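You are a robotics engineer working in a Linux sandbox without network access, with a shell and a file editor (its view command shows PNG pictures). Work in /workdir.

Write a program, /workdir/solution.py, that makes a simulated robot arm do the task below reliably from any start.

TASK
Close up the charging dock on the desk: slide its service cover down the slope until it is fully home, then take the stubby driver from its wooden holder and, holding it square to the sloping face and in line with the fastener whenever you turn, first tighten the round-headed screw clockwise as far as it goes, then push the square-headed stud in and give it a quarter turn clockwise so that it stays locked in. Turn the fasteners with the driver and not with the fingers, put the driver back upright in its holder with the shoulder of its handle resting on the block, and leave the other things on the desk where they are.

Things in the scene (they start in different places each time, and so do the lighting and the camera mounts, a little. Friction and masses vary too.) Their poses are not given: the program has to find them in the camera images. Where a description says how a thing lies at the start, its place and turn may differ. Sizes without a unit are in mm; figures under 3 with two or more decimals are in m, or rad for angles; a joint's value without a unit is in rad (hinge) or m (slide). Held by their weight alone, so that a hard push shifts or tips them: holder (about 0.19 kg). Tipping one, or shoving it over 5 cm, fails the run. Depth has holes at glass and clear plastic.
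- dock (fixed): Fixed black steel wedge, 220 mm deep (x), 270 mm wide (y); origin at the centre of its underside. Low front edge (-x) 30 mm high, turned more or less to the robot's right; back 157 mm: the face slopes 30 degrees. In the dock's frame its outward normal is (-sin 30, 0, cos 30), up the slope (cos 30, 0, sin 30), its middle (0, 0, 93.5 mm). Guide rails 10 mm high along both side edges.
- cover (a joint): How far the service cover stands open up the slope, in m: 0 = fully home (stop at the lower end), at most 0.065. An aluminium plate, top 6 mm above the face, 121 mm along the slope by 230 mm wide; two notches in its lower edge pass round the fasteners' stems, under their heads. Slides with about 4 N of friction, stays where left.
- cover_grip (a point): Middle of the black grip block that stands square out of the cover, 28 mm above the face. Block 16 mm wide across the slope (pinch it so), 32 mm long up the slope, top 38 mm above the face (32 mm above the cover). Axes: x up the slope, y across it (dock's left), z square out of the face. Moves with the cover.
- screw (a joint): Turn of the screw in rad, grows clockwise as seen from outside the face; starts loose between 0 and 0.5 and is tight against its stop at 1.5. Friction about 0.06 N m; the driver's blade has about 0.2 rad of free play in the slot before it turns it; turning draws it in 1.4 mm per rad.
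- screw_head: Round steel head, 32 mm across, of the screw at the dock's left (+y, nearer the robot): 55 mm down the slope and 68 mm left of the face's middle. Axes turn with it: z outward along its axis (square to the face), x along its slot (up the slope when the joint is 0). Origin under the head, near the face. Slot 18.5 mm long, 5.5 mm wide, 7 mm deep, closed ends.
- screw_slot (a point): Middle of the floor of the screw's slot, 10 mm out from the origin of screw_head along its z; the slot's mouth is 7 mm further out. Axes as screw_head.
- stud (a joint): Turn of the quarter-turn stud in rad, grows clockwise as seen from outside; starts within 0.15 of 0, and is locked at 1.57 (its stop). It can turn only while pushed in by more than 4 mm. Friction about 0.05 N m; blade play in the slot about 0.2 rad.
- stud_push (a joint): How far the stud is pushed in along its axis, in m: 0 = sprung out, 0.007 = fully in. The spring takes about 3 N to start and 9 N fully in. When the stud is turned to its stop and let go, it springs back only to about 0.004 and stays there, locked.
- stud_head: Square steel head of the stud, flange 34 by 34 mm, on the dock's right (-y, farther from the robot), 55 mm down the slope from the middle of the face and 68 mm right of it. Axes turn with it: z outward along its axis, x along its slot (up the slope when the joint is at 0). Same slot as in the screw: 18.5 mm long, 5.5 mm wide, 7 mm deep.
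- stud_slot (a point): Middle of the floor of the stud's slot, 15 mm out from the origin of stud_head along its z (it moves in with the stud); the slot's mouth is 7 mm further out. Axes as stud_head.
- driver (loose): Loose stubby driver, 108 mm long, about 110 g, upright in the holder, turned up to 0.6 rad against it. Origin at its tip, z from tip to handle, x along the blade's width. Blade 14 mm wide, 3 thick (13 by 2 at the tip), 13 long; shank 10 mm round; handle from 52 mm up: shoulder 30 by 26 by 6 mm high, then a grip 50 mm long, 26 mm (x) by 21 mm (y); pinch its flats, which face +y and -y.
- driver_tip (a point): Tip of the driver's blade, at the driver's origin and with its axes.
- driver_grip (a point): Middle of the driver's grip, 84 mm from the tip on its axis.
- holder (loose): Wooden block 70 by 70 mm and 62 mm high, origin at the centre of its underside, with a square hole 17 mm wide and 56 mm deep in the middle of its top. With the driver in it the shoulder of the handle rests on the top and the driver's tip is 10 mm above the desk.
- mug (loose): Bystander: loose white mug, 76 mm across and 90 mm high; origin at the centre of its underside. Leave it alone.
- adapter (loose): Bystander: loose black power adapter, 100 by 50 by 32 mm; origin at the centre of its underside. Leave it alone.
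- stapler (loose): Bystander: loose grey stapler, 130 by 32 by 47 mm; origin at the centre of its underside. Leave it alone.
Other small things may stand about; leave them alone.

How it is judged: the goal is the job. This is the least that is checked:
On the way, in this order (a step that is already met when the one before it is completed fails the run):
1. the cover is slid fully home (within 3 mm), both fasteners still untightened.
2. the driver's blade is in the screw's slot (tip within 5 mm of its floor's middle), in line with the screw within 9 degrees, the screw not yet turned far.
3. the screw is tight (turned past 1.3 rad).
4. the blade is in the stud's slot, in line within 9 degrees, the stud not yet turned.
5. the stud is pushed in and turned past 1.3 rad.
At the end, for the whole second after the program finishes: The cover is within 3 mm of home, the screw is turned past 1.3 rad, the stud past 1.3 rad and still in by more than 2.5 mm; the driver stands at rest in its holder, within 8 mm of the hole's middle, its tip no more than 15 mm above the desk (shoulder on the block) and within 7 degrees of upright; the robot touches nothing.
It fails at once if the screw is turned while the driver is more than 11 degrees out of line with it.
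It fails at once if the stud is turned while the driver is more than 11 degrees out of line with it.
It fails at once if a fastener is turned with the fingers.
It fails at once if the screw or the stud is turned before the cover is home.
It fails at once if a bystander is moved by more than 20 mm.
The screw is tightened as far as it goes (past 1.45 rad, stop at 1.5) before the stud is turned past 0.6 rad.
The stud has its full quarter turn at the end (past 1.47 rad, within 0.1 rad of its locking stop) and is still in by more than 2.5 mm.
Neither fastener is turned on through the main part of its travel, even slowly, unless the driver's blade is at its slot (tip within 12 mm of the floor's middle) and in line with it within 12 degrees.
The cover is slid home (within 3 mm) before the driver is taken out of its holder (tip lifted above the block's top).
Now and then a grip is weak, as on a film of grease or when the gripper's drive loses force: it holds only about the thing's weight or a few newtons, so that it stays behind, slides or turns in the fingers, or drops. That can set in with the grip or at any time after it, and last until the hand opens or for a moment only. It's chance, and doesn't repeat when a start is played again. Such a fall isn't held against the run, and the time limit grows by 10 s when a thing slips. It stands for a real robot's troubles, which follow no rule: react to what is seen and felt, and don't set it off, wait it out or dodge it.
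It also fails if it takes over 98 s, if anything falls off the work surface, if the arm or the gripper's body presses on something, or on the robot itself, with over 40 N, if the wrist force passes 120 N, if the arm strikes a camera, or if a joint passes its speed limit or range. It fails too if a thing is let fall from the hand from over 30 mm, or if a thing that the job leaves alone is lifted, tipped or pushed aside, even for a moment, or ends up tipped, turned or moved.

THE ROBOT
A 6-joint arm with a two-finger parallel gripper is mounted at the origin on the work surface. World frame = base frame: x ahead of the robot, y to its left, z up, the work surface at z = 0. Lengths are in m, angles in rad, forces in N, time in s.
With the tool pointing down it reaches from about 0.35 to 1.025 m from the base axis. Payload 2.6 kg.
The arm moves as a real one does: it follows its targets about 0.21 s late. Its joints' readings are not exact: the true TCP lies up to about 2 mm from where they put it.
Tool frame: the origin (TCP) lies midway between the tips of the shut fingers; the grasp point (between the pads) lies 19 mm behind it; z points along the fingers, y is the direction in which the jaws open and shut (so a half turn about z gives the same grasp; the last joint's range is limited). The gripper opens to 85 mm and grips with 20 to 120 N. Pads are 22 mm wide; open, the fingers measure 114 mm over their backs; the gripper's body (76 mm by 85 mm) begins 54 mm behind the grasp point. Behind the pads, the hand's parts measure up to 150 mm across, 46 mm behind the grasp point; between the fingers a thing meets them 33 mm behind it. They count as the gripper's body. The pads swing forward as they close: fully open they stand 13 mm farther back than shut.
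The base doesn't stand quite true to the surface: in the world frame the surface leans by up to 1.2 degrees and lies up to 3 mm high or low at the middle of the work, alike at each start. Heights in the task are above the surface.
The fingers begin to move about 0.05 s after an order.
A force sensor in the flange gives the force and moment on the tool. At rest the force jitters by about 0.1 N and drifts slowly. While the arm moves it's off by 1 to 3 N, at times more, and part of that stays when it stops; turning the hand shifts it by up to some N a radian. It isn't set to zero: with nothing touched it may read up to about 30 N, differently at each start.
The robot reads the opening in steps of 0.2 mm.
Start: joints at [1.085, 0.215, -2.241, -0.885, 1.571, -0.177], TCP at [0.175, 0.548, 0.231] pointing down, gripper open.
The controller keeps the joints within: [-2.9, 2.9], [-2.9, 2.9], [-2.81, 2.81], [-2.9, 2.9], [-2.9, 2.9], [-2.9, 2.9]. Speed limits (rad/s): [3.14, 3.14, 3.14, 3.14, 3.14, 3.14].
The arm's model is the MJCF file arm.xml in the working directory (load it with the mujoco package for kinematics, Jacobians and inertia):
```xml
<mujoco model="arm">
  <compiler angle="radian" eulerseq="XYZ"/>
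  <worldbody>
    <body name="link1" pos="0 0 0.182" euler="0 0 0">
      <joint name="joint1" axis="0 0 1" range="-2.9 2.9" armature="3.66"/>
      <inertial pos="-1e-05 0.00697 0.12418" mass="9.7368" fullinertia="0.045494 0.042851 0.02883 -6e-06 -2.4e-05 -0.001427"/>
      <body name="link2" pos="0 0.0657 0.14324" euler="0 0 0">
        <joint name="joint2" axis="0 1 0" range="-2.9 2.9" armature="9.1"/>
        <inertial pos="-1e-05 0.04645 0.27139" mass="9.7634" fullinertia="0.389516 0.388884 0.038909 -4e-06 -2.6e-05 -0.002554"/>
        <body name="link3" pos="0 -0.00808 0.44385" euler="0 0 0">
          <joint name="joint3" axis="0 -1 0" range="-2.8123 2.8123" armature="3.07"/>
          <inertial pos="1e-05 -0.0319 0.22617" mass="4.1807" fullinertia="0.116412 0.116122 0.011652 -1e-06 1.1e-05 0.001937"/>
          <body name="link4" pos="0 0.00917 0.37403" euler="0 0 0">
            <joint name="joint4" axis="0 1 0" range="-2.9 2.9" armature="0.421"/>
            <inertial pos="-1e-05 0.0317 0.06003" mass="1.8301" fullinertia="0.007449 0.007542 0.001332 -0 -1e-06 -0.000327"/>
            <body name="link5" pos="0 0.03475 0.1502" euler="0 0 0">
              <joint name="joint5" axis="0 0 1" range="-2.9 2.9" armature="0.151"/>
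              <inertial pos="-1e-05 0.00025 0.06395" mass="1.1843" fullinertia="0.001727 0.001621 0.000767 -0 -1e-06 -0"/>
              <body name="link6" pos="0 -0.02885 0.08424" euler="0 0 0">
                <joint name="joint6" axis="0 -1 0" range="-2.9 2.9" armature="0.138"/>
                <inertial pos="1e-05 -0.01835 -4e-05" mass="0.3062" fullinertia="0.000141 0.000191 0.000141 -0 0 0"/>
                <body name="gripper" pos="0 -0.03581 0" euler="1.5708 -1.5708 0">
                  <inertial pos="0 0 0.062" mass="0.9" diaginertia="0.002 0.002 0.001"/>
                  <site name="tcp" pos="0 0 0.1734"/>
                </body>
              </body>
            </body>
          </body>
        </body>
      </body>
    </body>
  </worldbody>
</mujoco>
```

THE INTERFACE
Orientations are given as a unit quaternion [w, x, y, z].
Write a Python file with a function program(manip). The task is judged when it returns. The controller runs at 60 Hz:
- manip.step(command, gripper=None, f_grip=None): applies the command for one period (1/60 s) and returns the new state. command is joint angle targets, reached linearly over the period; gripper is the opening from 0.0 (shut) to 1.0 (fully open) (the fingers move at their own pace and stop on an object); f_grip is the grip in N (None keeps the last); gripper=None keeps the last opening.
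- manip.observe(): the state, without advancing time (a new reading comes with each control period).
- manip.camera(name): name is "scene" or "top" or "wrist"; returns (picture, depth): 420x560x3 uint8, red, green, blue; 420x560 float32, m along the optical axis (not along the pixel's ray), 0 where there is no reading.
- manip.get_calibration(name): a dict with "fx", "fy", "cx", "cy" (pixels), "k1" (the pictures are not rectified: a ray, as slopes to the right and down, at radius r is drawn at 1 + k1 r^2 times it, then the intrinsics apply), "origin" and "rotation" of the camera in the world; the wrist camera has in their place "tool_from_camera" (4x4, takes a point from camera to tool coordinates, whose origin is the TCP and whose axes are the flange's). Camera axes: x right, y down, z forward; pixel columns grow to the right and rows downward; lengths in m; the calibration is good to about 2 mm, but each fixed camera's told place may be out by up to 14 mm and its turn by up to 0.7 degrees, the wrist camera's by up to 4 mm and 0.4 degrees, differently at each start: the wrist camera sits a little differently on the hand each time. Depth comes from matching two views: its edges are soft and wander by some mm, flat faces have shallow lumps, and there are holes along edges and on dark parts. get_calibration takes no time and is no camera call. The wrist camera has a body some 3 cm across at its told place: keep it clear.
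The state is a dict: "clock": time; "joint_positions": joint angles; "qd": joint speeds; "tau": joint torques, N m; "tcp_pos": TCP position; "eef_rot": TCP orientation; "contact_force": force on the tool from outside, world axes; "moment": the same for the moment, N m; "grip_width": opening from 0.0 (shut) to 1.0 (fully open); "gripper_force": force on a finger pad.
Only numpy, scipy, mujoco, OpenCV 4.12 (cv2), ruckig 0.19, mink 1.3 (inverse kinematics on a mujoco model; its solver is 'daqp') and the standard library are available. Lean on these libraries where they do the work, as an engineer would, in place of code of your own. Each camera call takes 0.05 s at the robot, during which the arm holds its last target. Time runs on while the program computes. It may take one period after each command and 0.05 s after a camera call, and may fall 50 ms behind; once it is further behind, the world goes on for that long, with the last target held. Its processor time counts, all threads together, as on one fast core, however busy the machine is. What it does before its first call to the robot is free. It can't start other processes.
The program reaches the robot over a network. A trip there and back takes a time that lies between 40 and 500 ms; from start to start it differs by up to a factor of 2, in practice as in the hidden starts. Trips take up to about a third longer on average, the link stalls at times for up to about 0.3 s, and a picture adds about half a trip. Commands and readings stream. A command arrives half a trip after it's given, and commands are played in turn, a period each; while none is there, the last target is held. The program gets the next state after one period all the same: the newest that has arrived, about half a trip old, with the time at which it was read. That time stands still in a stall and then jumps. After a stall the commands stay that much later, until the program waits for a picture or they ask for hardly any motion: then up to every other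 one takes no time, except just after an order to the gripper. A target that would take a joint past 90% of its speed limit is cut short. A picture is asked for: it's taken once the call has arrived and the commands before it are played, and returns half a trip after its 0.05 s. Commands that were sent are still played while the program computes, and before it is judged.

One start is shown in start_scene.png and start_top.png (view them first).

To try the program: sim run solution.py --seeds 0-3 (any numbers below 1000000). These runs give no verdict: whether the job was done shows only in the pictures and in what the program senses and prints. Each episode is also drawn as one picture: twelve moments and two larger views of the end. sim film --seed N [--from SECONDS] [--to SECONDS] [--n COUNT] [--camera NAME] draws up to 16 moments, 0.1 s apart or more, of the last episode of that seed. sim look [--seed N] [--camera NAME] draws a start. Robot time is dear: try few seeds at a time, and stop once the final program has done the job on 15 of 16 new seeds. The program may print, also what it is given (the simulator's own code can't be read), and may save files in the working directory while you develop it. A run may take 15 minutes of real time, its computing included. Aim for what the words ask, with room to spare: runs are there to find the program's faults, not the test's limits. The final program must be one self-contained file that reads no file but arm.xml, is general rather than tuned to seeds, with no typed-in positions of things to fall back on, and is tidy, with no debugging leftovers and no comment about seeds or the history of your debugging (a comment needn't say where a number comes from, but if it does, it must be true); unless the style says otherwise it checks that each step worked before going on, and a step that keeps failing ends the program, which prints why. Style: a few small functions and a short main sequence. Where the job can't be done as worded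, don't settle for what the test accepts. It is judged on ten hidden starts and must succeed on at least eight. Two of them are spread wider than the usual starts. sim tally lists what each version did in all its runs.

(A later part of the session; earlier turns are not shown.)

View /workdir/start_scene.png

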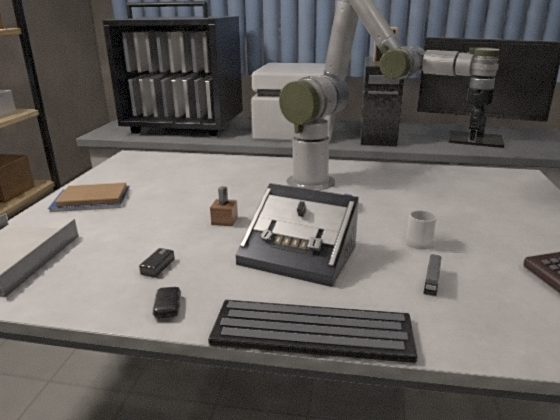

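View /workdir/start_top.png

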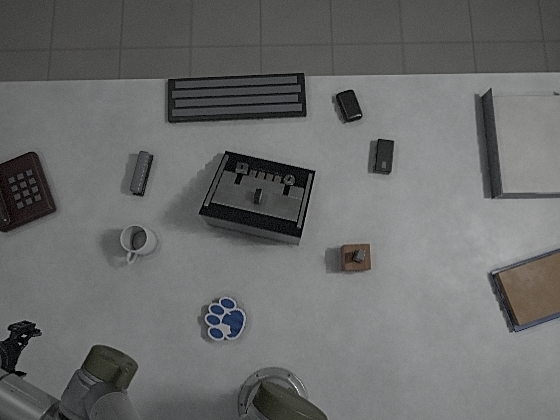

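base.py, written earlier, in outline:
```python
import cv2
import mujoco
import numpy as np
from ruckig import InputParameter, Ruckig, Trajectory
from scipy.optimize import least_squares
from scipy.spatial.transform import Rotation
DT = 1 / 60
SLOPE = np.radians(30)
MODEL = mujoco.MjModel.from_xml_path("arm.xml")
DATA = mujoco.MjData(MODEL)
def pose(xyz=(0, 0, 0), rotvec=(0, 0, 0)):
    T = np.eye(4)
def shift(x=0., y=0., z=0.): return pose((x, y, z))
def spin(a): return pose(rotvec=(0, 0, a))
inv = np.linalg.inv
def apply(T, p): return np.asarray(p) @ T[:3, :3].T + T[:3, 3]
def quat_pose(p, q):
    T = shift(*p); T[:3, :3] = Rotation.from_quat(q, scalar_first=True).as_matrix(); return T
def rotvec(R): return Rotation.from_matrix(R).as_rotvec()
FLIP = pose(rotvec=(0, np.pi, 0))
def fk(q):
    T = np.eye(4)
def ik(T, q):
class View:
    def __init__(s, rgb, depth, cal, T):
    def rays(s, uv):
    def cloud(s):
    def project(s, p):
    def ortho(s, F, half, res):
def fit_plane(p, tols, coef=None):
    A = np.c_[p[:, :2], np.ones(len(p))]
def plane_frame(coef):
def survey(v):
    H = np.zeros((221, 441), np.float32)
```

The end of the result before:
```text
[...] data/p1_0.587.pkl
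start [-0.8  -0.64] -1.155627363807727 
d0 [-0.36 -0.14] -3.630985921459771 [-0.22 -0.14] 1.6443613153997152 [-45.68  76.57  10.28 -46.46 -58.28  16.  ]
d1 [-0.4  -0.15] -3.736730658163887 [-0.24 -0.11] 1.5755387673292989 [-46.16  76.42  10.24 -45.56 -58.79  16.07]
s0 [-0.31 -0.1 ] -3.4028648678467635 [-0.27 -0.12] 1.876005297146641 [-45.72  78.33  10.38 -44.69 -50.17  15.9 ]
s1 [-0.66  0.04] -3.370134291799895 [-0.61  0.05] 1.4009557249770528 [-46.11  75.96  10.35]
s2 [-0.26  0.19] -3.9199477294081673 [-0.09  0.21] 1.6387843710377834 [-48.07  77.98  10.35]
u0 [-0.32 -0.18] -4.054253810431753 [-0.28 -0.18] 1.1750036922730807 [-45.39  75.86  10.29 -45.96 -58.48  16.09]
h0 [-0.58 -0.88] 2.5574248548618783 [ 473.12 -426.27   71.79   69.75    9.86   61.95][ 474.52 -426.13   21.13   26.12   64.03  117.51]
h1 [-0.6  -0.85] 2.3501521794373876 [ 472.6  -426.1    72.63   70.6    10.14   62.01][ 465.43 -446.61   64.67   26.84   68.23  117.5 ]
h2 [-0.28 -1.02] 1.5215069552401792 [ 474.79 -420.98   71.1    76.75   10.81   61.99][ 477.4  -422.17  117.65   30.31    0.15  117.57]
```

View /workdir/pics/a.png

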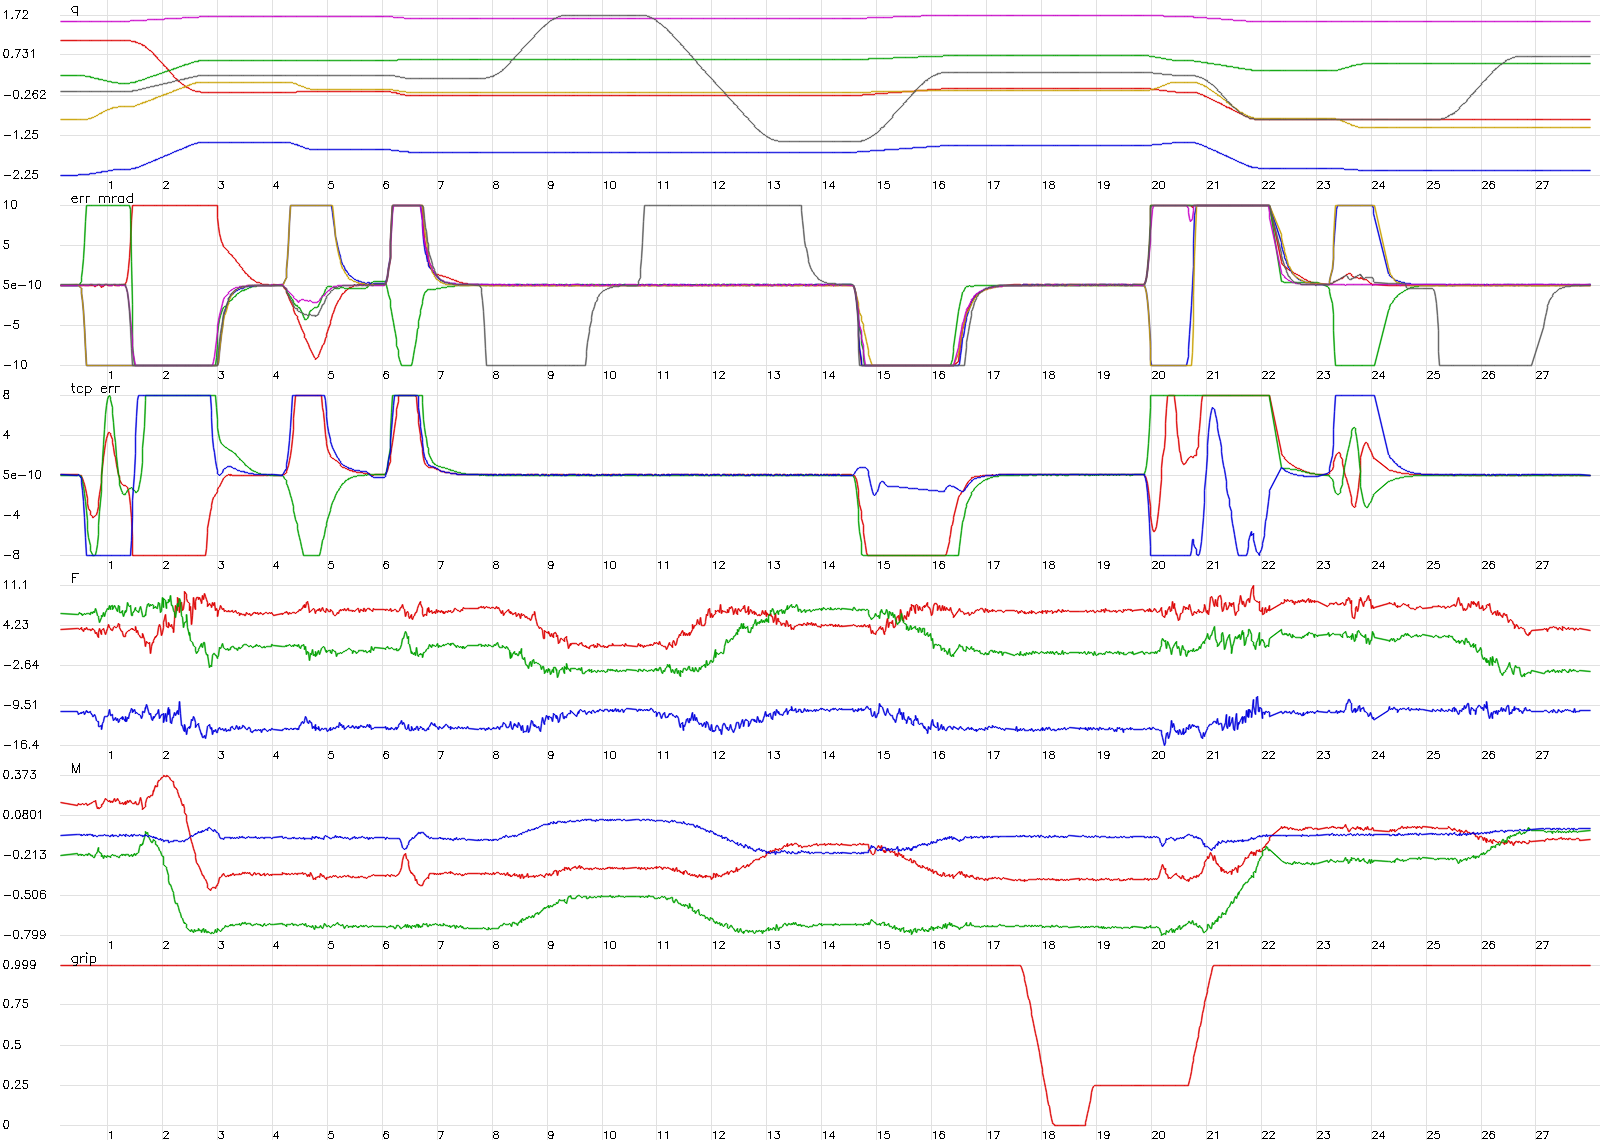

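```bash
cd /workdir; cat > t.py <<'E'
from base import *
import pickle,glob
rows=[]
for f in sorted(glob.glob('data/p1_*')):
    o=pickle.load(open(f,'rb'))
    desk,dock,holder=o['survey']
    r=[]
    for n,y,h in [('d0',.068,.011),('s0',.068,.011),('s1',.068,.011),('s2',.068,.011),('d0',-.068,.016),('u0',-.068,.016)]:
        im,d,c,T=o[n]; v=View(im,d,c,T@c['tool_from_camera'])
        p,col=v.cloud(); p=apply(inv(dock),p)
        k=(abs(p[:,1])<.11)&(p[:,0]>-.02)&(p[:,0]<.07)&(abs(p[:,2])<.03)
        co2=fit_plane(p[k],(.02,.004,.002)); F=dock@plane_frame(co2)
        q=apply(inv(F)@dock,p); k=(np.hypot(q[:,0]+.055,q[:,1]-y)<.045)&(q[:,2]>h-.004)&(q[:,2]<.03)
        r.append(v.ortho(F@shift(*np.median(q[k],0)),.026,.0002)[:,:,::-1])
    rows.append(np.hstack(r))
r=[]
for f in sorted(glob.glob('data/p1_*')):
    o=pickle.load(open(f,'rb'))
    for n in ('h0','h1'):
        im,d,c,T=o[n]; v=View(im,d,c,T@c['tool_from_camera'])
        p,col=v.cloud();k=(np.hypot(*(p[:,:2]-o['survey'][2][:2,3]).T)<.03)&(p[:,2]>.11)&(p[:,2]<.125)
        r.append(v.ortho(shift(*np.median(p[k],0)),.026,.0002)[:,:,::-1])
rows.append(np.hstack(r))
cv2.imwrite('pics/a.png',np.vstack(rows))
E
python t.py
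```

View /workdir/pics/a.png

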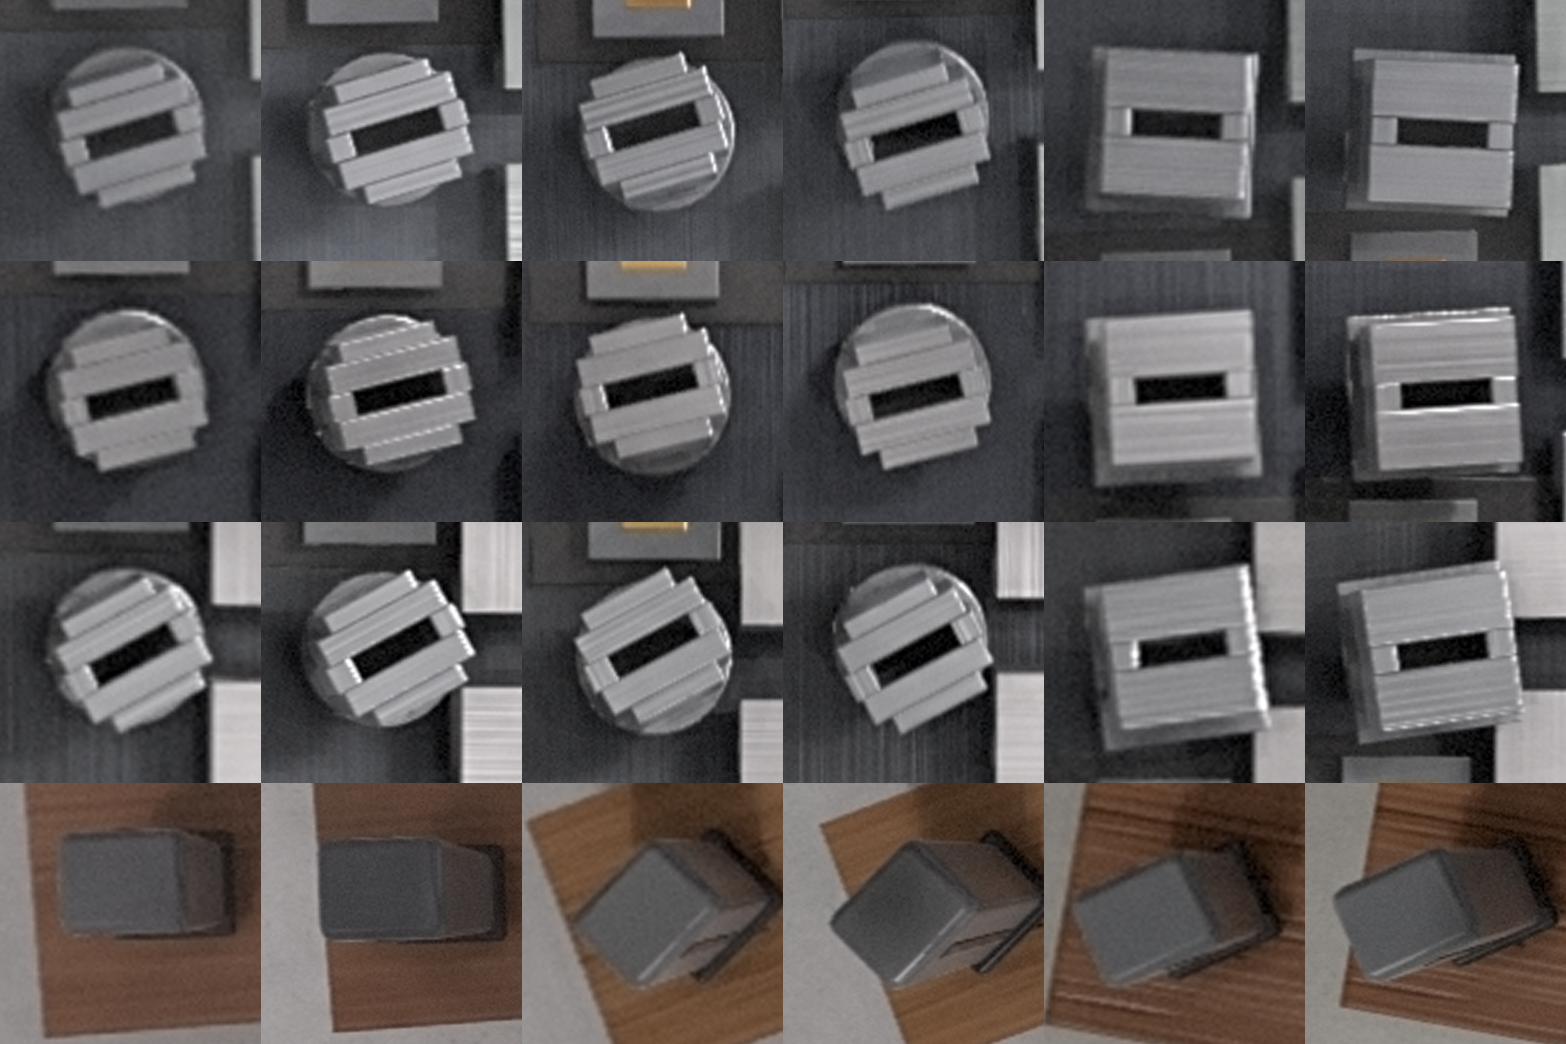

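```bash
cd /workdir; cat > core.py <<'E'
"""Close the charging dock: slide the cover home, tighten the screw, lock the stud.

Poses are 4x4 matrices in the world. The face frame has its origin in the middle of the dock's
face, x up the slope and z out of it. The driver's frame is the task's: origin at the tip.
"""
from collections import namedtuple

import cv2
import mujoco
import numpy as np
from numpy.linalg import inv, norm
from ruckig import InputParameter, Ruckig, Trajectory
from scipy.spatial.transform import Rotation

cv2.setNumThreads(1)
MODEL = mujoco.MjModel.from_xml_path("arm.xml")
DATA = mujoco.MjData(MODEL)
DT = 1 / 60
OPENING = 0.085
SLOPE, FACE_HEIGHT, COVER_TOP, BLOCK_TOP = np.radians(30), 0.0935, 0.006, 0.038
HOLDER_TOP, DRIVER_LENGTH = 0.062, 0.108
Fastener = namedtuple("Fastener", "name x y mouth stop")
SCREW = Fastener("screw", -0.055, 0.068, 0.017, 1.5)
STUD = Fastener("stud", -0.055, -0.068, 0.022, 1.57)


class Failed(Exception):
    """A step did not work."""


# ---------------------------------------------------------------- geometry

def shift(x=0.0, y=0.0, z=0.0):
    T = np.eye(4)
    T[:3, 3] = x, y, z
    return T


def turn(x=0.0, y=0.0, z=0.0):
    T = np.eye(4)
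    T[:3, :3] = Rotation.from_rotvec([x, y, z]).as_matrix()
    return T


FLIP = turn(y=np.pi)


def apply(T, points):
    return np.asarray(points) @ T[:3, :3].T + T[:3, 3]


def rotvec(T):
    return Rotation.from_matrix(T[:3, :3]).as_rotvec()


def yaw(T):
    return np.arctan2(T[1, 0], T[0, 0])


def wrap(angle, period):
    return (angle + period / 2) % period - period / 2


def fk(q):
    DATA.qpos[:] = q
    mujoco.mj_kinematics(MODEL, DATA)
    T = shift(*DATA.site_xpos[0])
    T[:3, :3] = DATA.site_xmat[0].reshape(3, 3)
    return T


def ik(T, q):
    q, J = np.array(q), np.zeros((6, 6))
    for _ in range(80):
        now = fk(q)
        error = np.r_[T[:3, 3] - now[:3, 3], rotvec(T @ inv(now))]
        if norm(error) < 1e-5:
            return q
        mujoco.mj_comPos(MODEL, DATA)
        mujoco.mj_jacSite(MODEL, DATA, J[:3], J[3:], 0)
        dq = np.linalg.solve(J.T @ J + 1e-6 * np.eye(6), J.T @ error)
        q += dq * min(1, 0.2 / np.abs(dq).max())
    raise Failed("a pose is out of reach")


def profile(start, goal, speed, accel, jerk):
    """Jerk-limited motion from rest to rest, sampled at the control rate."""
    n = len(start)
    ask, path = InputParameter(n), Trajectory(n)
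    ask.current_position, ask.target_position = list(start), list(goal)
    ask.max_velocity, ask.max_acceleration, ask.max_jerk = [speed] * n, [accel] * n, [jerk] * n
    Ruckig(n).calculate(ask, path)
    for t in np.arange(DT, path.duration + DT, DT):
        yield np.array(path.at_time(min(t, path.duration))[0])


def fit_plane(points, tolerances):
    """Frame on the near-level plane that holds most of the points."""
    A = np.c_[points[:, :2], np.ones(len(points))]
    a = np.array([0, 0, np.median(points[:, 2])])
    for tolerance in tolerances:
        near = np.abs(A @ a - points[:, 2]) < tolerance
        a = np.linalg.lstsq(A[near], points[near, 2], rcond=None)[0]
    tilt = np.hypot(a[0], a[1]) + 1e-12
    return shift(z=a[2]) @ turn(*np.array([a[1], -a[0]]) * np.arctan(tilt) / tilt)


def rectangle(xy):
    """Centre, direction of the long side, length and width of the box round some points."""
    centre, (length, width), degrees = cv2.minAreaRect(np.float32(xy))
    if length < width:
        length, width, degrees = width, length, degrees + 90
    return np.array(centre), wrap(np.radians(degrees), np.pi), length, width


def largest_patch(xy, cell):
    """Mask of the points that make up the largest connected patch."""
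    ij = tuple(np.int32((xy - xy.min(0)) / cell).T)
    grid = np.zeros((ij[0].max() + 1, ij[1].max() + 1), np.uint8)
    grid[ij] = 1
    labels = cv2.connectedComponents(grid)[1][ij]
    return labels == np.bincount(labels).argmax()


# ---------------------------------------------------------------- vision

class View:
    """A picture with its depth and the pose of the camera that took it."""

    def __init__(self, picture, depth, calibration, pose):
        self.picture, self.depth, self.pose, self.k1 = picture, depth, pose, calibration["k1"]
        self.focal = np.array([calibration["fx"], calibration["fy"]])
        self.centre = np.array([calibration["cx"], calibration["cy"]])
        v, u = np.nonzero(depth > 0)
        drawn = (np.c_[u, v] - self.centre) / self.focal
        ray = drawn / (1 + self.k1 * (drawn ** 2).sum(1, keepdims=True))
        self.cloud = np.c_[ray, np.ones(len(ray))] * depth[v, u, None]
        self.colours = picture[v, u]

    def points(self, frame):
        return apply(inv(frame) @ self.pose, self.cloud)

    def project(self, frame, points):
        p = apply(inv(self.pose) @ frame, points)
        ray = p[..., :2] / p[..., 2:]
        return ray * (1 + self.k1 * (ray ** 2).sum(-1, keepdims=True)) * self.focal + self.centre

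    def rectified(self, frame, half, cell):
        """Grey picture of a square in the frame's xy plane, and each of its pixels' xy."""
        xy = np.dstack(np.meshgrid(*[np.arange(-half, half, cell)] * 2))
        uv = self.project(frame, np.dstack([xy, np.zeros(xy.shape[:2])]))
        grey = cv2.cvtColor(self.picture, cv2.COLOR_RGB2GRAY)
        return cv2.remap(grey, np.float32(uv), None, cv2.INTER_LINEAR), xy


def within(points, low, high):
    return points[((points > low) & (points < high)).all(1)]


def survey(view):
    """Rough poses of the desk, the dock's face and the holder's top, from the top camera."""
    p = view.points(np.eye(4))
    reach = np.hypot(p[:, 0], p[:, 1])
    keep = (reach > 0.2) & (reach < 1.05) & (np.abs(p[:, 2] - 0.05) < 0.15)
    desk = fit_plane(p[keep][::7], (0.02, 0.01, 0.005, 0.004))
    p = apply(inv(desk), p)
    keep &= p[:, 2] > 0.022
    p, colours = p[keep], view.colours[keep].astype(float)
    ij = tuple(np.int32((p[:, :2] + 1.1) / 0.005).T)
    grid = np.zeros((440, 440), np.uint8)
    grid[ij] = 1
    labels = cv2.connectedComponents(grid)[1][ij]
    faces, holders = [], []
    for label in np.nonzero(np.bincount(labels) > 150)[0]:
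        thing, (red, green, blue) = p[labels == label], colours[labels == label].T
        top = np.percentile(thing[:, 2], 98)
        if len(thing) > 3000 and 0.13 < top < 0.19:
            faces.append(wedge_face(thing))
        wood = thing[(np.abs(thing[:, 2] - HOLDER_TOP) < 0.012) & (red > 1.12 * green) & (red > 1.3 * blue)]
        if len(wood) > 100:
            wood = wood[largest_patch(wood[:, :2], 0.005)]
            centre, angle, length, width = rectangle(wood[:, :2])
            misfit = abs(length - 0.07) + abs(width - 0.07) + abs(thing[:, 2].max() - 0.118) / 4
            holders.append((misfit, shift(*centre, HOLDER_TOP) @ turn(z=angle)))
    for name, found, limit in (("dock", faces, 0.15), ("holder", holders, 0.05)):
        found.sort(key=lambda candidate: candidate[0])
        if not found or found[0][0] > limit:
            raise Failed(f"the top camera shows no {name}")
    return desk, desk @ faces[0][1], desk @ holders[0][1]


def wedge_face(thing):
    """How far a thing's top is from the dock's slope, and its face frame if it is the dock."""
    middle = np.median(thing[np.abs(thing[:, 2] - FACE_HEIGHT) < 0.03], 0)
    inner = thing[norm(thing[:, :2] - middle[:2], axis=1) < 0.075]
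    if len(inner) < 300:
        return np.inf, None
    normal = fit_plane(inner, (1, 0.015, 0.008))[:3, 2]
    heading = turn(z=np.arctan2(-normal[1], -normal[0]))
    inner, thing = apply(inv(heading), inner), apply(inv(heading), thing)
    x = np.median(inner[:, 0] - (inner[:, 2] - FACE_HEIGHT - COVER_TOP) / np.tan(SLOPE))
    y = np.mean(np.percentile(thing[thing[:, 2] > 0.08, 1], [2, 98]))
    return abs(np.arccos(normal[2]) - SLOPE), heading @ shift(x, y, FACE_HEIGHT) @ turn(y=-SLOPE)


def find_slot(view, mouth, reach):
    """Pose of the dark slot that lies in the xy plane of `mouth`, within `reach` of its origin."""
    cell = 0.00025
    grey, xy = view.rectified(mouth, reach + 0.016, cell)
    grey = cv2.GaussianBlur(grey, (0, 0), 1.2)
    closed = cv2.morphologyEx(grey, cv2.MORPH_CLOSE, np.ones((41, 41), np.uint8))
    found = []
    for share in (0.55, 0.45, 0.65, 0.35):
        count, labels, stats, _ = cv2.connectedComponentsWithStats(np.uint8(grey < share * closed))
        for label in range(1, count):
            if 60e-6 < stats[label, 4] * cell ** 2 < 140e-6:
                spot = xy[labels == label]
                spread, axes = np.linalg.eigh(np.cov(spot.T))
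                misfit = norm(np.sqrt(12 * spread) - [0.0055, 0.0185])
                if misfit < 0.0025 and norm(spot.mean(0)) < reach:
                    angle = wrap(np.arctan2(axes[1, 1], axes[0, 1]), np.pi)
                    found.append((misfit, mouth @ shift(*spot.mean(0)) @ turn(z=angle)))
    if not found:
        raise Failed("a slot cannot be made out")
    return min(found, key=lambda candidate: candidate[0])[1]


def find_face(view, face):
    """The face frame from the cover's plane and the two slots, given a rough one."""
    p = within(view.points(face), (-0.015, -0.095, -0.03), (0.06, 0.095, 0.04))
    face = face @ fit_plane(p[::3], (0.01, 0.004, 0.002)) @ shift(z=-COVER_TOP)
    screw, stud = [(inv(face) @ find_slot(view, face @ shift(f.x, f.y, f.mouth), 0.035))[:2, 3]
                   for f in (SCREW, STUD)]
    across = screw - stud
    if abs(norm(across) - (SCREW.y - STUD.y)) > 0.004:
        raise Failed("the slots found are not the fasteners'")
    return face @ shift(*(screw + stud) / 2) @ turn(z=np.arctan2(-across[0], across[1])) @ shift(-SCREW.x)


def find_block(view, face):
    """How far up the slope the middle of the cover's grip block stands."""
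    top = within(view.points(face), (-0.04, -0.014, BLOCK_TOP - 0.004), (0.09, 0.014, BLOCK_TOP + 0.004))
    if len(top) < 200:
        raise Failed("the cover's grip block cannot be made out")
    return np.mean(np.percentile(top[:, 0], [2, 98]))


def find_holder(view, holder):
    """Pose of the middle of the holder's top, given a rough one."""
    p = within(view.points(holder), (-0.085, -0.085, -0.022), (0.085, 0.085, 0.022))
    p = p[np.abs(p[:, 2] - np.median(p[:, 2])) < 0.003]
    p = p[largest_patch(p[:, :2], 0.002)]
    centre, angle, length, width = rectangle(p[:, :2])
    print('holder', length, width)
    return holder @ shift(*centre, np.median(p[:, 2])) @ turn(z=wrap(angle, np.pi / 2))


def find_standing_driver(view, holder):
    """Pose of the driver in its holder, from the top of its handle."""
    top = within(view.points(holder), (-0.03, -0.03, 0.05), (0.03, 0.03, 0.062))
    top = top[np.abs(top[:, 2] - np.median(top[:, 2])) < 0.002]
    top = top[largest_patch(top[:, :2], 0.0015)]
    centre, angle, length, width = rectangle(top[:, :2])
    print('handle', centre, angle, length, width)
    return holder @ shift(*centre, np.median(top[:, 2]) - DRIVER_LENGTH) @ turn(z=angle)


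# ---------------------------------------------------------------- the arm

class Robot:
    def __init__(self, manip):
        self.manip, self.state = manip, manip.observe()
        self.q = np.array(self.state["joint_positions"])
        self.camera_fix = np.eye(4)
        self.zero = np.zeros(6)

    @property
    def tool(self):
        return fk(self.state["joint_positions"])

    @property
    def target(self):
        return fk(self.q)

    def wrench(self):
        R = self.tool[:3, :3]
        return np.r_[self.state["contact_force"] @ R, self.state["moment"] @ R] - self.zero

    def tare(self):
        readings = []
        for _ in range(6):
            self.step()
            readings.append(self.wrench())
        self.zero = self.zero + np.mean(readings, 0)

    def step(self, q=None, **gripper):
        if q is not None:
            self.q = q
        self.state = self.manip.step(self.q, **gripper)

    def wait(self, seconds):
        for _ in range(round(seconds / DT)):
            self.step()

    def settle(self, tolerance=0.001):
        for _ in range(90):
            if np.abs(self.state["joint_positions"] - self.q).max() < tolerance:
                break
            self.step()

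    def swing(self, T):
        for q in profile(self.q, ik(T, self.q), 1.8, 4, 25):
            self.step(q)

    def move(self, T, speed=0.25, until=None):
        start = self.target
        offset, rotation = T[:3, 3] - start[:3, 3], rotvec(inv(start) @ T)
        length = max(norm(offset), 0.12 * norm(rotation), 1e-6)
        for (s,) in profile([0], [length], speed, 0.8, 8):
            self.step(ik(shift(*offset * s / length) @ start @ turn(*rotation * s / length), self.q))
            if until and until():
                return True
        return False

    def grip(self, width, force=None):
        self.step(gripper=width / OPENING, f_grip=force)

    def look(self, name="wrist"):
        self.settle()
        picture, depth = self.manip.camera(name)
        calibration = self.manip.get_calibration(name)
        self.step()
        if name == "wrist":
            pose = self.tool @ self.camera_fix @ calibration["tool_from_camera"]
        else:
            pose = shift(*calibration["origin"])
            pose[:3, :3] = Rotation.from_quat(calibration["rotation"], scalar_first=True).as_matrix()
        return View(picture, depth, calibration, pose)


def locate_dock(robot, face):
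    above = face @ shift(-0.015, 0, 0.115) @ FLIP
    robot.move(shift(z=0.07) @ robot.target)
    robot.swing(above @ turn(z=np.pi / 2))
    A, b = [], []
    for spin in (np.pi / 2, 0):
        robot.swing(above @ turn(z=spin))
        view = robot.look()
        face = find_face(view, face)
        A.append((inv(above) @ robot.tool)[:2, :2])
        b.append(apply(inv(above) @ face, [SCREW.x, 0, SCREW.mouth])[:2])
    robot.camera_fix = shift(*np.linalg.solve(A[0] - A[1], b[1] - b[0]))
    print('fix', robot.camera_fix[:3,3]*1000)
    block = find_block(view, face)
    return robot.tool @ robot.camera_fix @ inv(robot.tool) @ face, block
E
cat > harness.py <<'E'

# ---- development harness
import pickle as _pk, traceback as _tb, builtins as _b, time as _time
class _Rec:
    def __init__(s,m): s.m=m; s.log=[]; s.pics=[]; s.last=None; s.notes=[]
    def step(s,q,**k):
        s.last=s.m.step(q,**k); s.log.append((np.array(q),s.last)); return s.last
    def observe(s): s.last=s.m.observe(); return s.last
    def get_calibration(s,n): return s.m.get_calibration(n)
    def camera(s,n):
        r=s.m.camera(n); s.pics.append((n,len(s.log),r[0],r[1],s.m.get_calibration(n))); return r
_inner=program
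_R=None
def print(*a):
    with np.printoptions(precision=4,suppress=True,linewidth=160):
        _b.print(f"[{_R.last['clock']:.1f}]",*[f'{x:.4f}' if isinstance(x,(float,np.floating)) else x for x in a])
def note(*a): _R.notes.append((len(_R.log),len(_R.pics),a))
def program(manip):
    global _R
    _R=_Rec(manip)
    try: _inner(_R)
    except Exception: _b.print(_tb.format_exc())
    finally:
        o=_R.pics[0][4]['origin']; fn=f'data/r_{int(o[0]*1e5)%10000:04d}.pkl'; _b.print(fn)
        _pk.dump((_R.log,_R.pics,_R.notes),open(fn,'wb'))
E
cat > p2.py <<'E'
def program(manip):
    r=Robot(manip)
    desk,face,holder=survey(r.look('top'))
    r.grip(.045)
    face,block=locate_dock(r,face); print('block',block)
    G=face@shift(block,0,.016)@FLIP
    r.move(G@shift(z=-.04)); r.move(G,.12); r.settle(.003); r.tare(); r.grip(0,50); r.wait(.7); print(r.state['grip_width']*85,r.wrench())
    r.move(G@shift(.04),.05)
    r.move(G@shift(.07),.012,until=lambda:r.wrench()[0]<-14); print('stop',(inv(face)@r.tool)[:3,3],(inv(face)@r.target)[:3,3]);r.wait(1);print(r.wrench())
    r.grip(.045); r.wait(.4)
    r.move(r.target@shift(z=-.1)); print('block',find_block(r.look(),face))
    h=apply(inv(desk),holder[:3,3]); H=desk@shift(*h)@turn(z=np.arctan2(h[1],h[0])+np.pi)
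    r.swing(H@shift(0,0,.14)@FLIP); v=r.look(); holder=find_holder(v,holder); D=find_standing_driver(v,holder)
    if D[:3,0]@H[:3,0]<0: D=D@turn(z=np.pi)
    G=D@shift(z=.063)@FLIP
    r.move(G@shift(z=-.07)); v=r.look(); holder=find_holder(v,holder); find_standing_driver(v,holder)
    r.move(G,.12); r.settle(); r.tare(); r.look(); r.grip(0,80); r.wait(.7); print(r.state['grip_width']*85,r.wrench()); r.look()
    r.move(G@shift(z=-.08),.12); r.look(); print(r.wrench())
    r.move(G@shift(z=-.2))
    hold=inv(G)@D
    r.swing(face@shift(SCREW.x,SCREW.y,.07)@inv(hold))
    r.move(face@shift(SCREW.x-.012,SCREW.y,.03)@inv(hold)); v=r.look()
    r.move(face@shift(SCREW.x+.012,SCREW.y,.03)@inv(hold)); v=r.look()
    S=find_slot(v,face@shift(SCREW.x,SCREW.y,SCREW.mouth),.01); print((inv(face)@S)[:3,3],yaw(inv(face)@S))
    r.move(S@shift(z=.004)@inv(hold)); r.look(); r.tare()
    r.move(S@shift(z=-.012)@inv(hold),.006,until=lambda:r.wrench()[2]<-5); print('stop',(inv(S)@r.tool@hold)[:3,3],(inv(S)@r.target@hold)[:3,3]);r.wait(1.5);print(r.wrench()); r.look()
    r.move(r.target@shift(z=-.001)); r.wait(1)
    r.move(r.target@turn(z=1.5+yaw(inv(face)@S)+.3),.06); r.wait(1); r.look()
    r.move(r.target@turn(z=-.2),.06)
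    r.move(r.target@shift(z=-.03)); r.look()
E
cat core.py p2.py harness.py > dev.py; sim run dev.py --seeds 0-1
```

```text
seed 0: ran (7.02 s, 0.11 s of it while the program computed)
  peaks (forces smoothed over 0.04 s; joint_speed as a share of its limit): {'wrist_N': 1.8, 'joint_speed': 0.57}
  printed:
    Traceback (most recent call last):
      File "/workdir/dev.py", line 406, in program
        try: _inner(_R)
             ~~~~~~^^^^
      File "/workdir/dev.py", line 360, in program
        face,block=locate_dock(r,face); print('block',block)
                   ~~~~~~~~~~~^^^^^^^^
      File "/workdir/dev.py", line 349, in locate_dock
        face = find_face(view, face)
      File "/workdir/dev.py", line 236, in find_face
        raise Failed("the slots found are not the fasteners'")
    program.Failed: the slots found are not the fasteners'
    
    data/r_9103.pkl
seed 1: ran (4.89 s, 0.15 s of it while the program computed)
  peaks (forces smoothed over 0.04 s; joint_speed as a share of its limit): {'wrist_N': 2.67, 'joint_speed': 0.57}
  printed:
    Traceback (most recent call last):
      File "/workdir/dev.py", line 406, in program
        try: _inner(_R)
             ~~~~~~^^^^
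      File "/workdir/dev.py", line 360, in program
        face,block=locate_dock(r,face); print('block',block)
                   ~~~~~~~~~~~^^^^^^^^
      File "/workdir/dev.py", line 349, in locate_dock
        face = find_face(view, face)
      File "/workdir/dev.py", line 232, in find_face
        screw, stud = [(inv(face) @ find_slot(view, face @ shift(f.x, f.y, f.mouth), 0.035))[:2, 3]
                                    ~~~~~~~~~^^^^^^^^^^^^^^^^^^^^^^^^^^^^^^^^^^^^^^^^^^^^^^
      File "/workdir/dev.py", line 224, in find_slot
        raise Failed("a slot cannot be made out")
    program.Failed: a slot cannot be made out
    
    data/r_6380.pkl
seed 0 drawn, picture: /workdir/pics/film_11_0.png
seed 1 drawn, picture: /workdir/pics/film_11_1.png
2 run
```

```bash
cd /workdir; cat > sheet.py <<'E'
import pickle,sys,cv2,numpy as np
ims=[]
for a in sys.argv[1:]:
    f,*r=a.split(':'); log,pics,notes=pickle.load(open(f'data/r_{f}.pkl','rb'))
    idx=eval(f'np.r_[{r[0].replace("-",":")}]') if r else range(len(pics))
    for i in idx:
        if i>=len(pics): continue
        im=pics[i][2][:,:,::-1].copy(); cv2.putText(im,f'{f} {i} t={log[pics[i][1]][1]["clock"]:.1f}',(5,15),0,.5,(0,255,255)); ims.append(im)
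while len(ims)%3: ims.append(ims[0]*0)
cv2.imwrite('pics/a.png',np.vstack([np.hstack(ims[i:i+3]) for i in range(0,len(ims),3)]))
E
python sheet.py 9103 6380
```

View /workdir/pics/a.png

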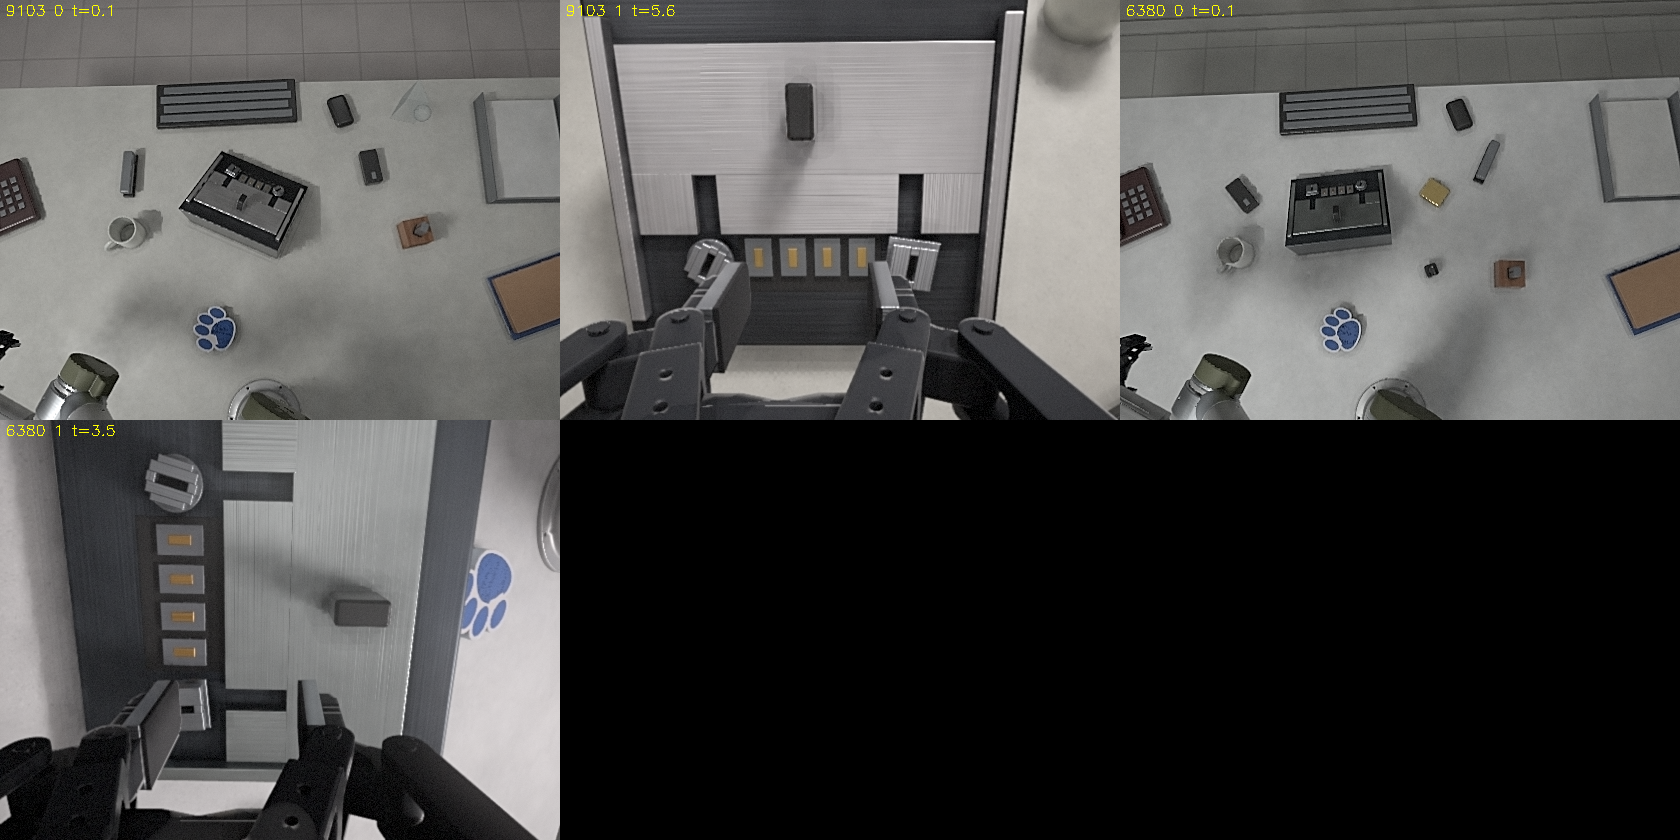

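```bash
cd /workdir; python - <<'E'
s=open('core.py').read()
s=s.replace("""        if norm(error) < 1e-5:
            return q
""","""        if norm(error) < 1e-5:
            q = wrap(q, 2 * np.pi)
            if (np.abs(q) < MODEL.jnt_range[:, 1] - 0.03).all():
                return q
            break
""")
open('core.py','w').write(s)
s=open('p2.py').read()
s=s.replace("    r.grip(.045)\n    face,block=locate_dock(r,face);","    face,block=locate_dock(r,face); r.grip(.045);").replace("r.move(r.target@shift(z=-.1));","r.move(r.target@shift(z=-.1));r.grip(.085);")
open('p2.py','w').write(s)
E
cat core.py p2.py harness.py > dev.py; sim run dev.py --seeds 0-1
```

```text
seed 0: ran (43.41 s, 0.31 s of it while the program computed)
  peaks (forces smoothed over 0.04 s; joint_speed as a share of its limit): {'wrist_N': 79.39, 'joint_speed': 0.57}
  printed:
    [5.9] fix [ 1.8582 -0.5971  0.    ]
    [6.0] block 0.0431
    [8.5] 14.8820 [-0.5651  0.7386 -1.5684 -0.192  -0.1     0.0815]
    [10.3] stop [-0.0017 -0.0001  0.0163] [-0.0065  0.      0.016 ]
    [11.3] [-63.4078  26.9559 -40.4129  -5.1083 -12.5749  -0.0393]
    [13.2] block -0.0011
    [15.3] holder 0.0697 0.0687
    [15.3] handle [ 0.0008 -0.    ] 0.9661 0.0255 0.0191
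    [16.7] holder 0.0709 0.0705
    [16.7] handle [0.0006 0.0011] 0.9669 0.0255 0.0197
    [19.1] 20.0656 [-0.0085  0.2139 -1.2022 -0.036  -0.083   0.0048]
    [20.9] [-0.3106  0.4929  1.9346 -0.022  -0.0104 -0.0012]
    [25.4] [-0.0548  0.0683  0.017 ] -0.4822
    [30.0] stop [-0.001   0.0001 -0.0066] [ 0.      0.     -0.0112]
    [31.5] [ -1.7095   1.7713 -14.1168  -0.3788  -0.4638   0.0051]
    data/r_9103.pkl
seed 1: ran (43.58 s, 0.25 s of it while the program computed)
  peaks (forces smoothed over 0.04 s; joint_speed as a share of its limit): {'wrist_N': 66.34, 'joint_speed': 0.57}
  printed:
    [5.7] fix [0.9112 2.6948 0.    ]
    [5.8] block 0.0517
    [8.3] 14.8820 [ 0.2265  0.3644 -1.7946  0.0263 -0.064   0.1943]
    [10.7] stop [-0.0016  0.0001  0.0163] [-0.0052 -0.      0.016 ]
    [11.7] [-57.0259  -2.4794 -32.5067   0.5335 -11.4564   0.2637]
    [13.7] block -0.0011
    [15.8] holder 0.0685 0.0683
    [15.8] handle [ 0.0002 -0.0008] -1.5533 0.0234 0.0192
    [17.4] holder 0.0700 0.0688
    [17.4] handle [ 0.0001 -0.0001] -1.5172 0.0244 0.0198
    [19.8] 20.0656 [-0.7193 -0.5533 -2.2605  0.1446 -0.1243  0.0186]
    [21.7] [-0.6677 -0.4406  1.0536  0.0074  0.0008 -0.0063]
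    [26.2] [-0.0549  0.0685  0.017 ] -0.2631
    [30.0] stop [-0.0005 -0.     -0.007 ] [ 0.      0.     -0.0102]
    [31.5] [ -2.1723   0.1347 -10.6052  -0.1329  -0.5909  -0.0126]
    data/r_6380.pkl
seed 0 drawn, picture: /workdir/pics/film_13_0.png
seed 1 drawn, picture: /workdir/pics/film_13_1.png
2 run
```

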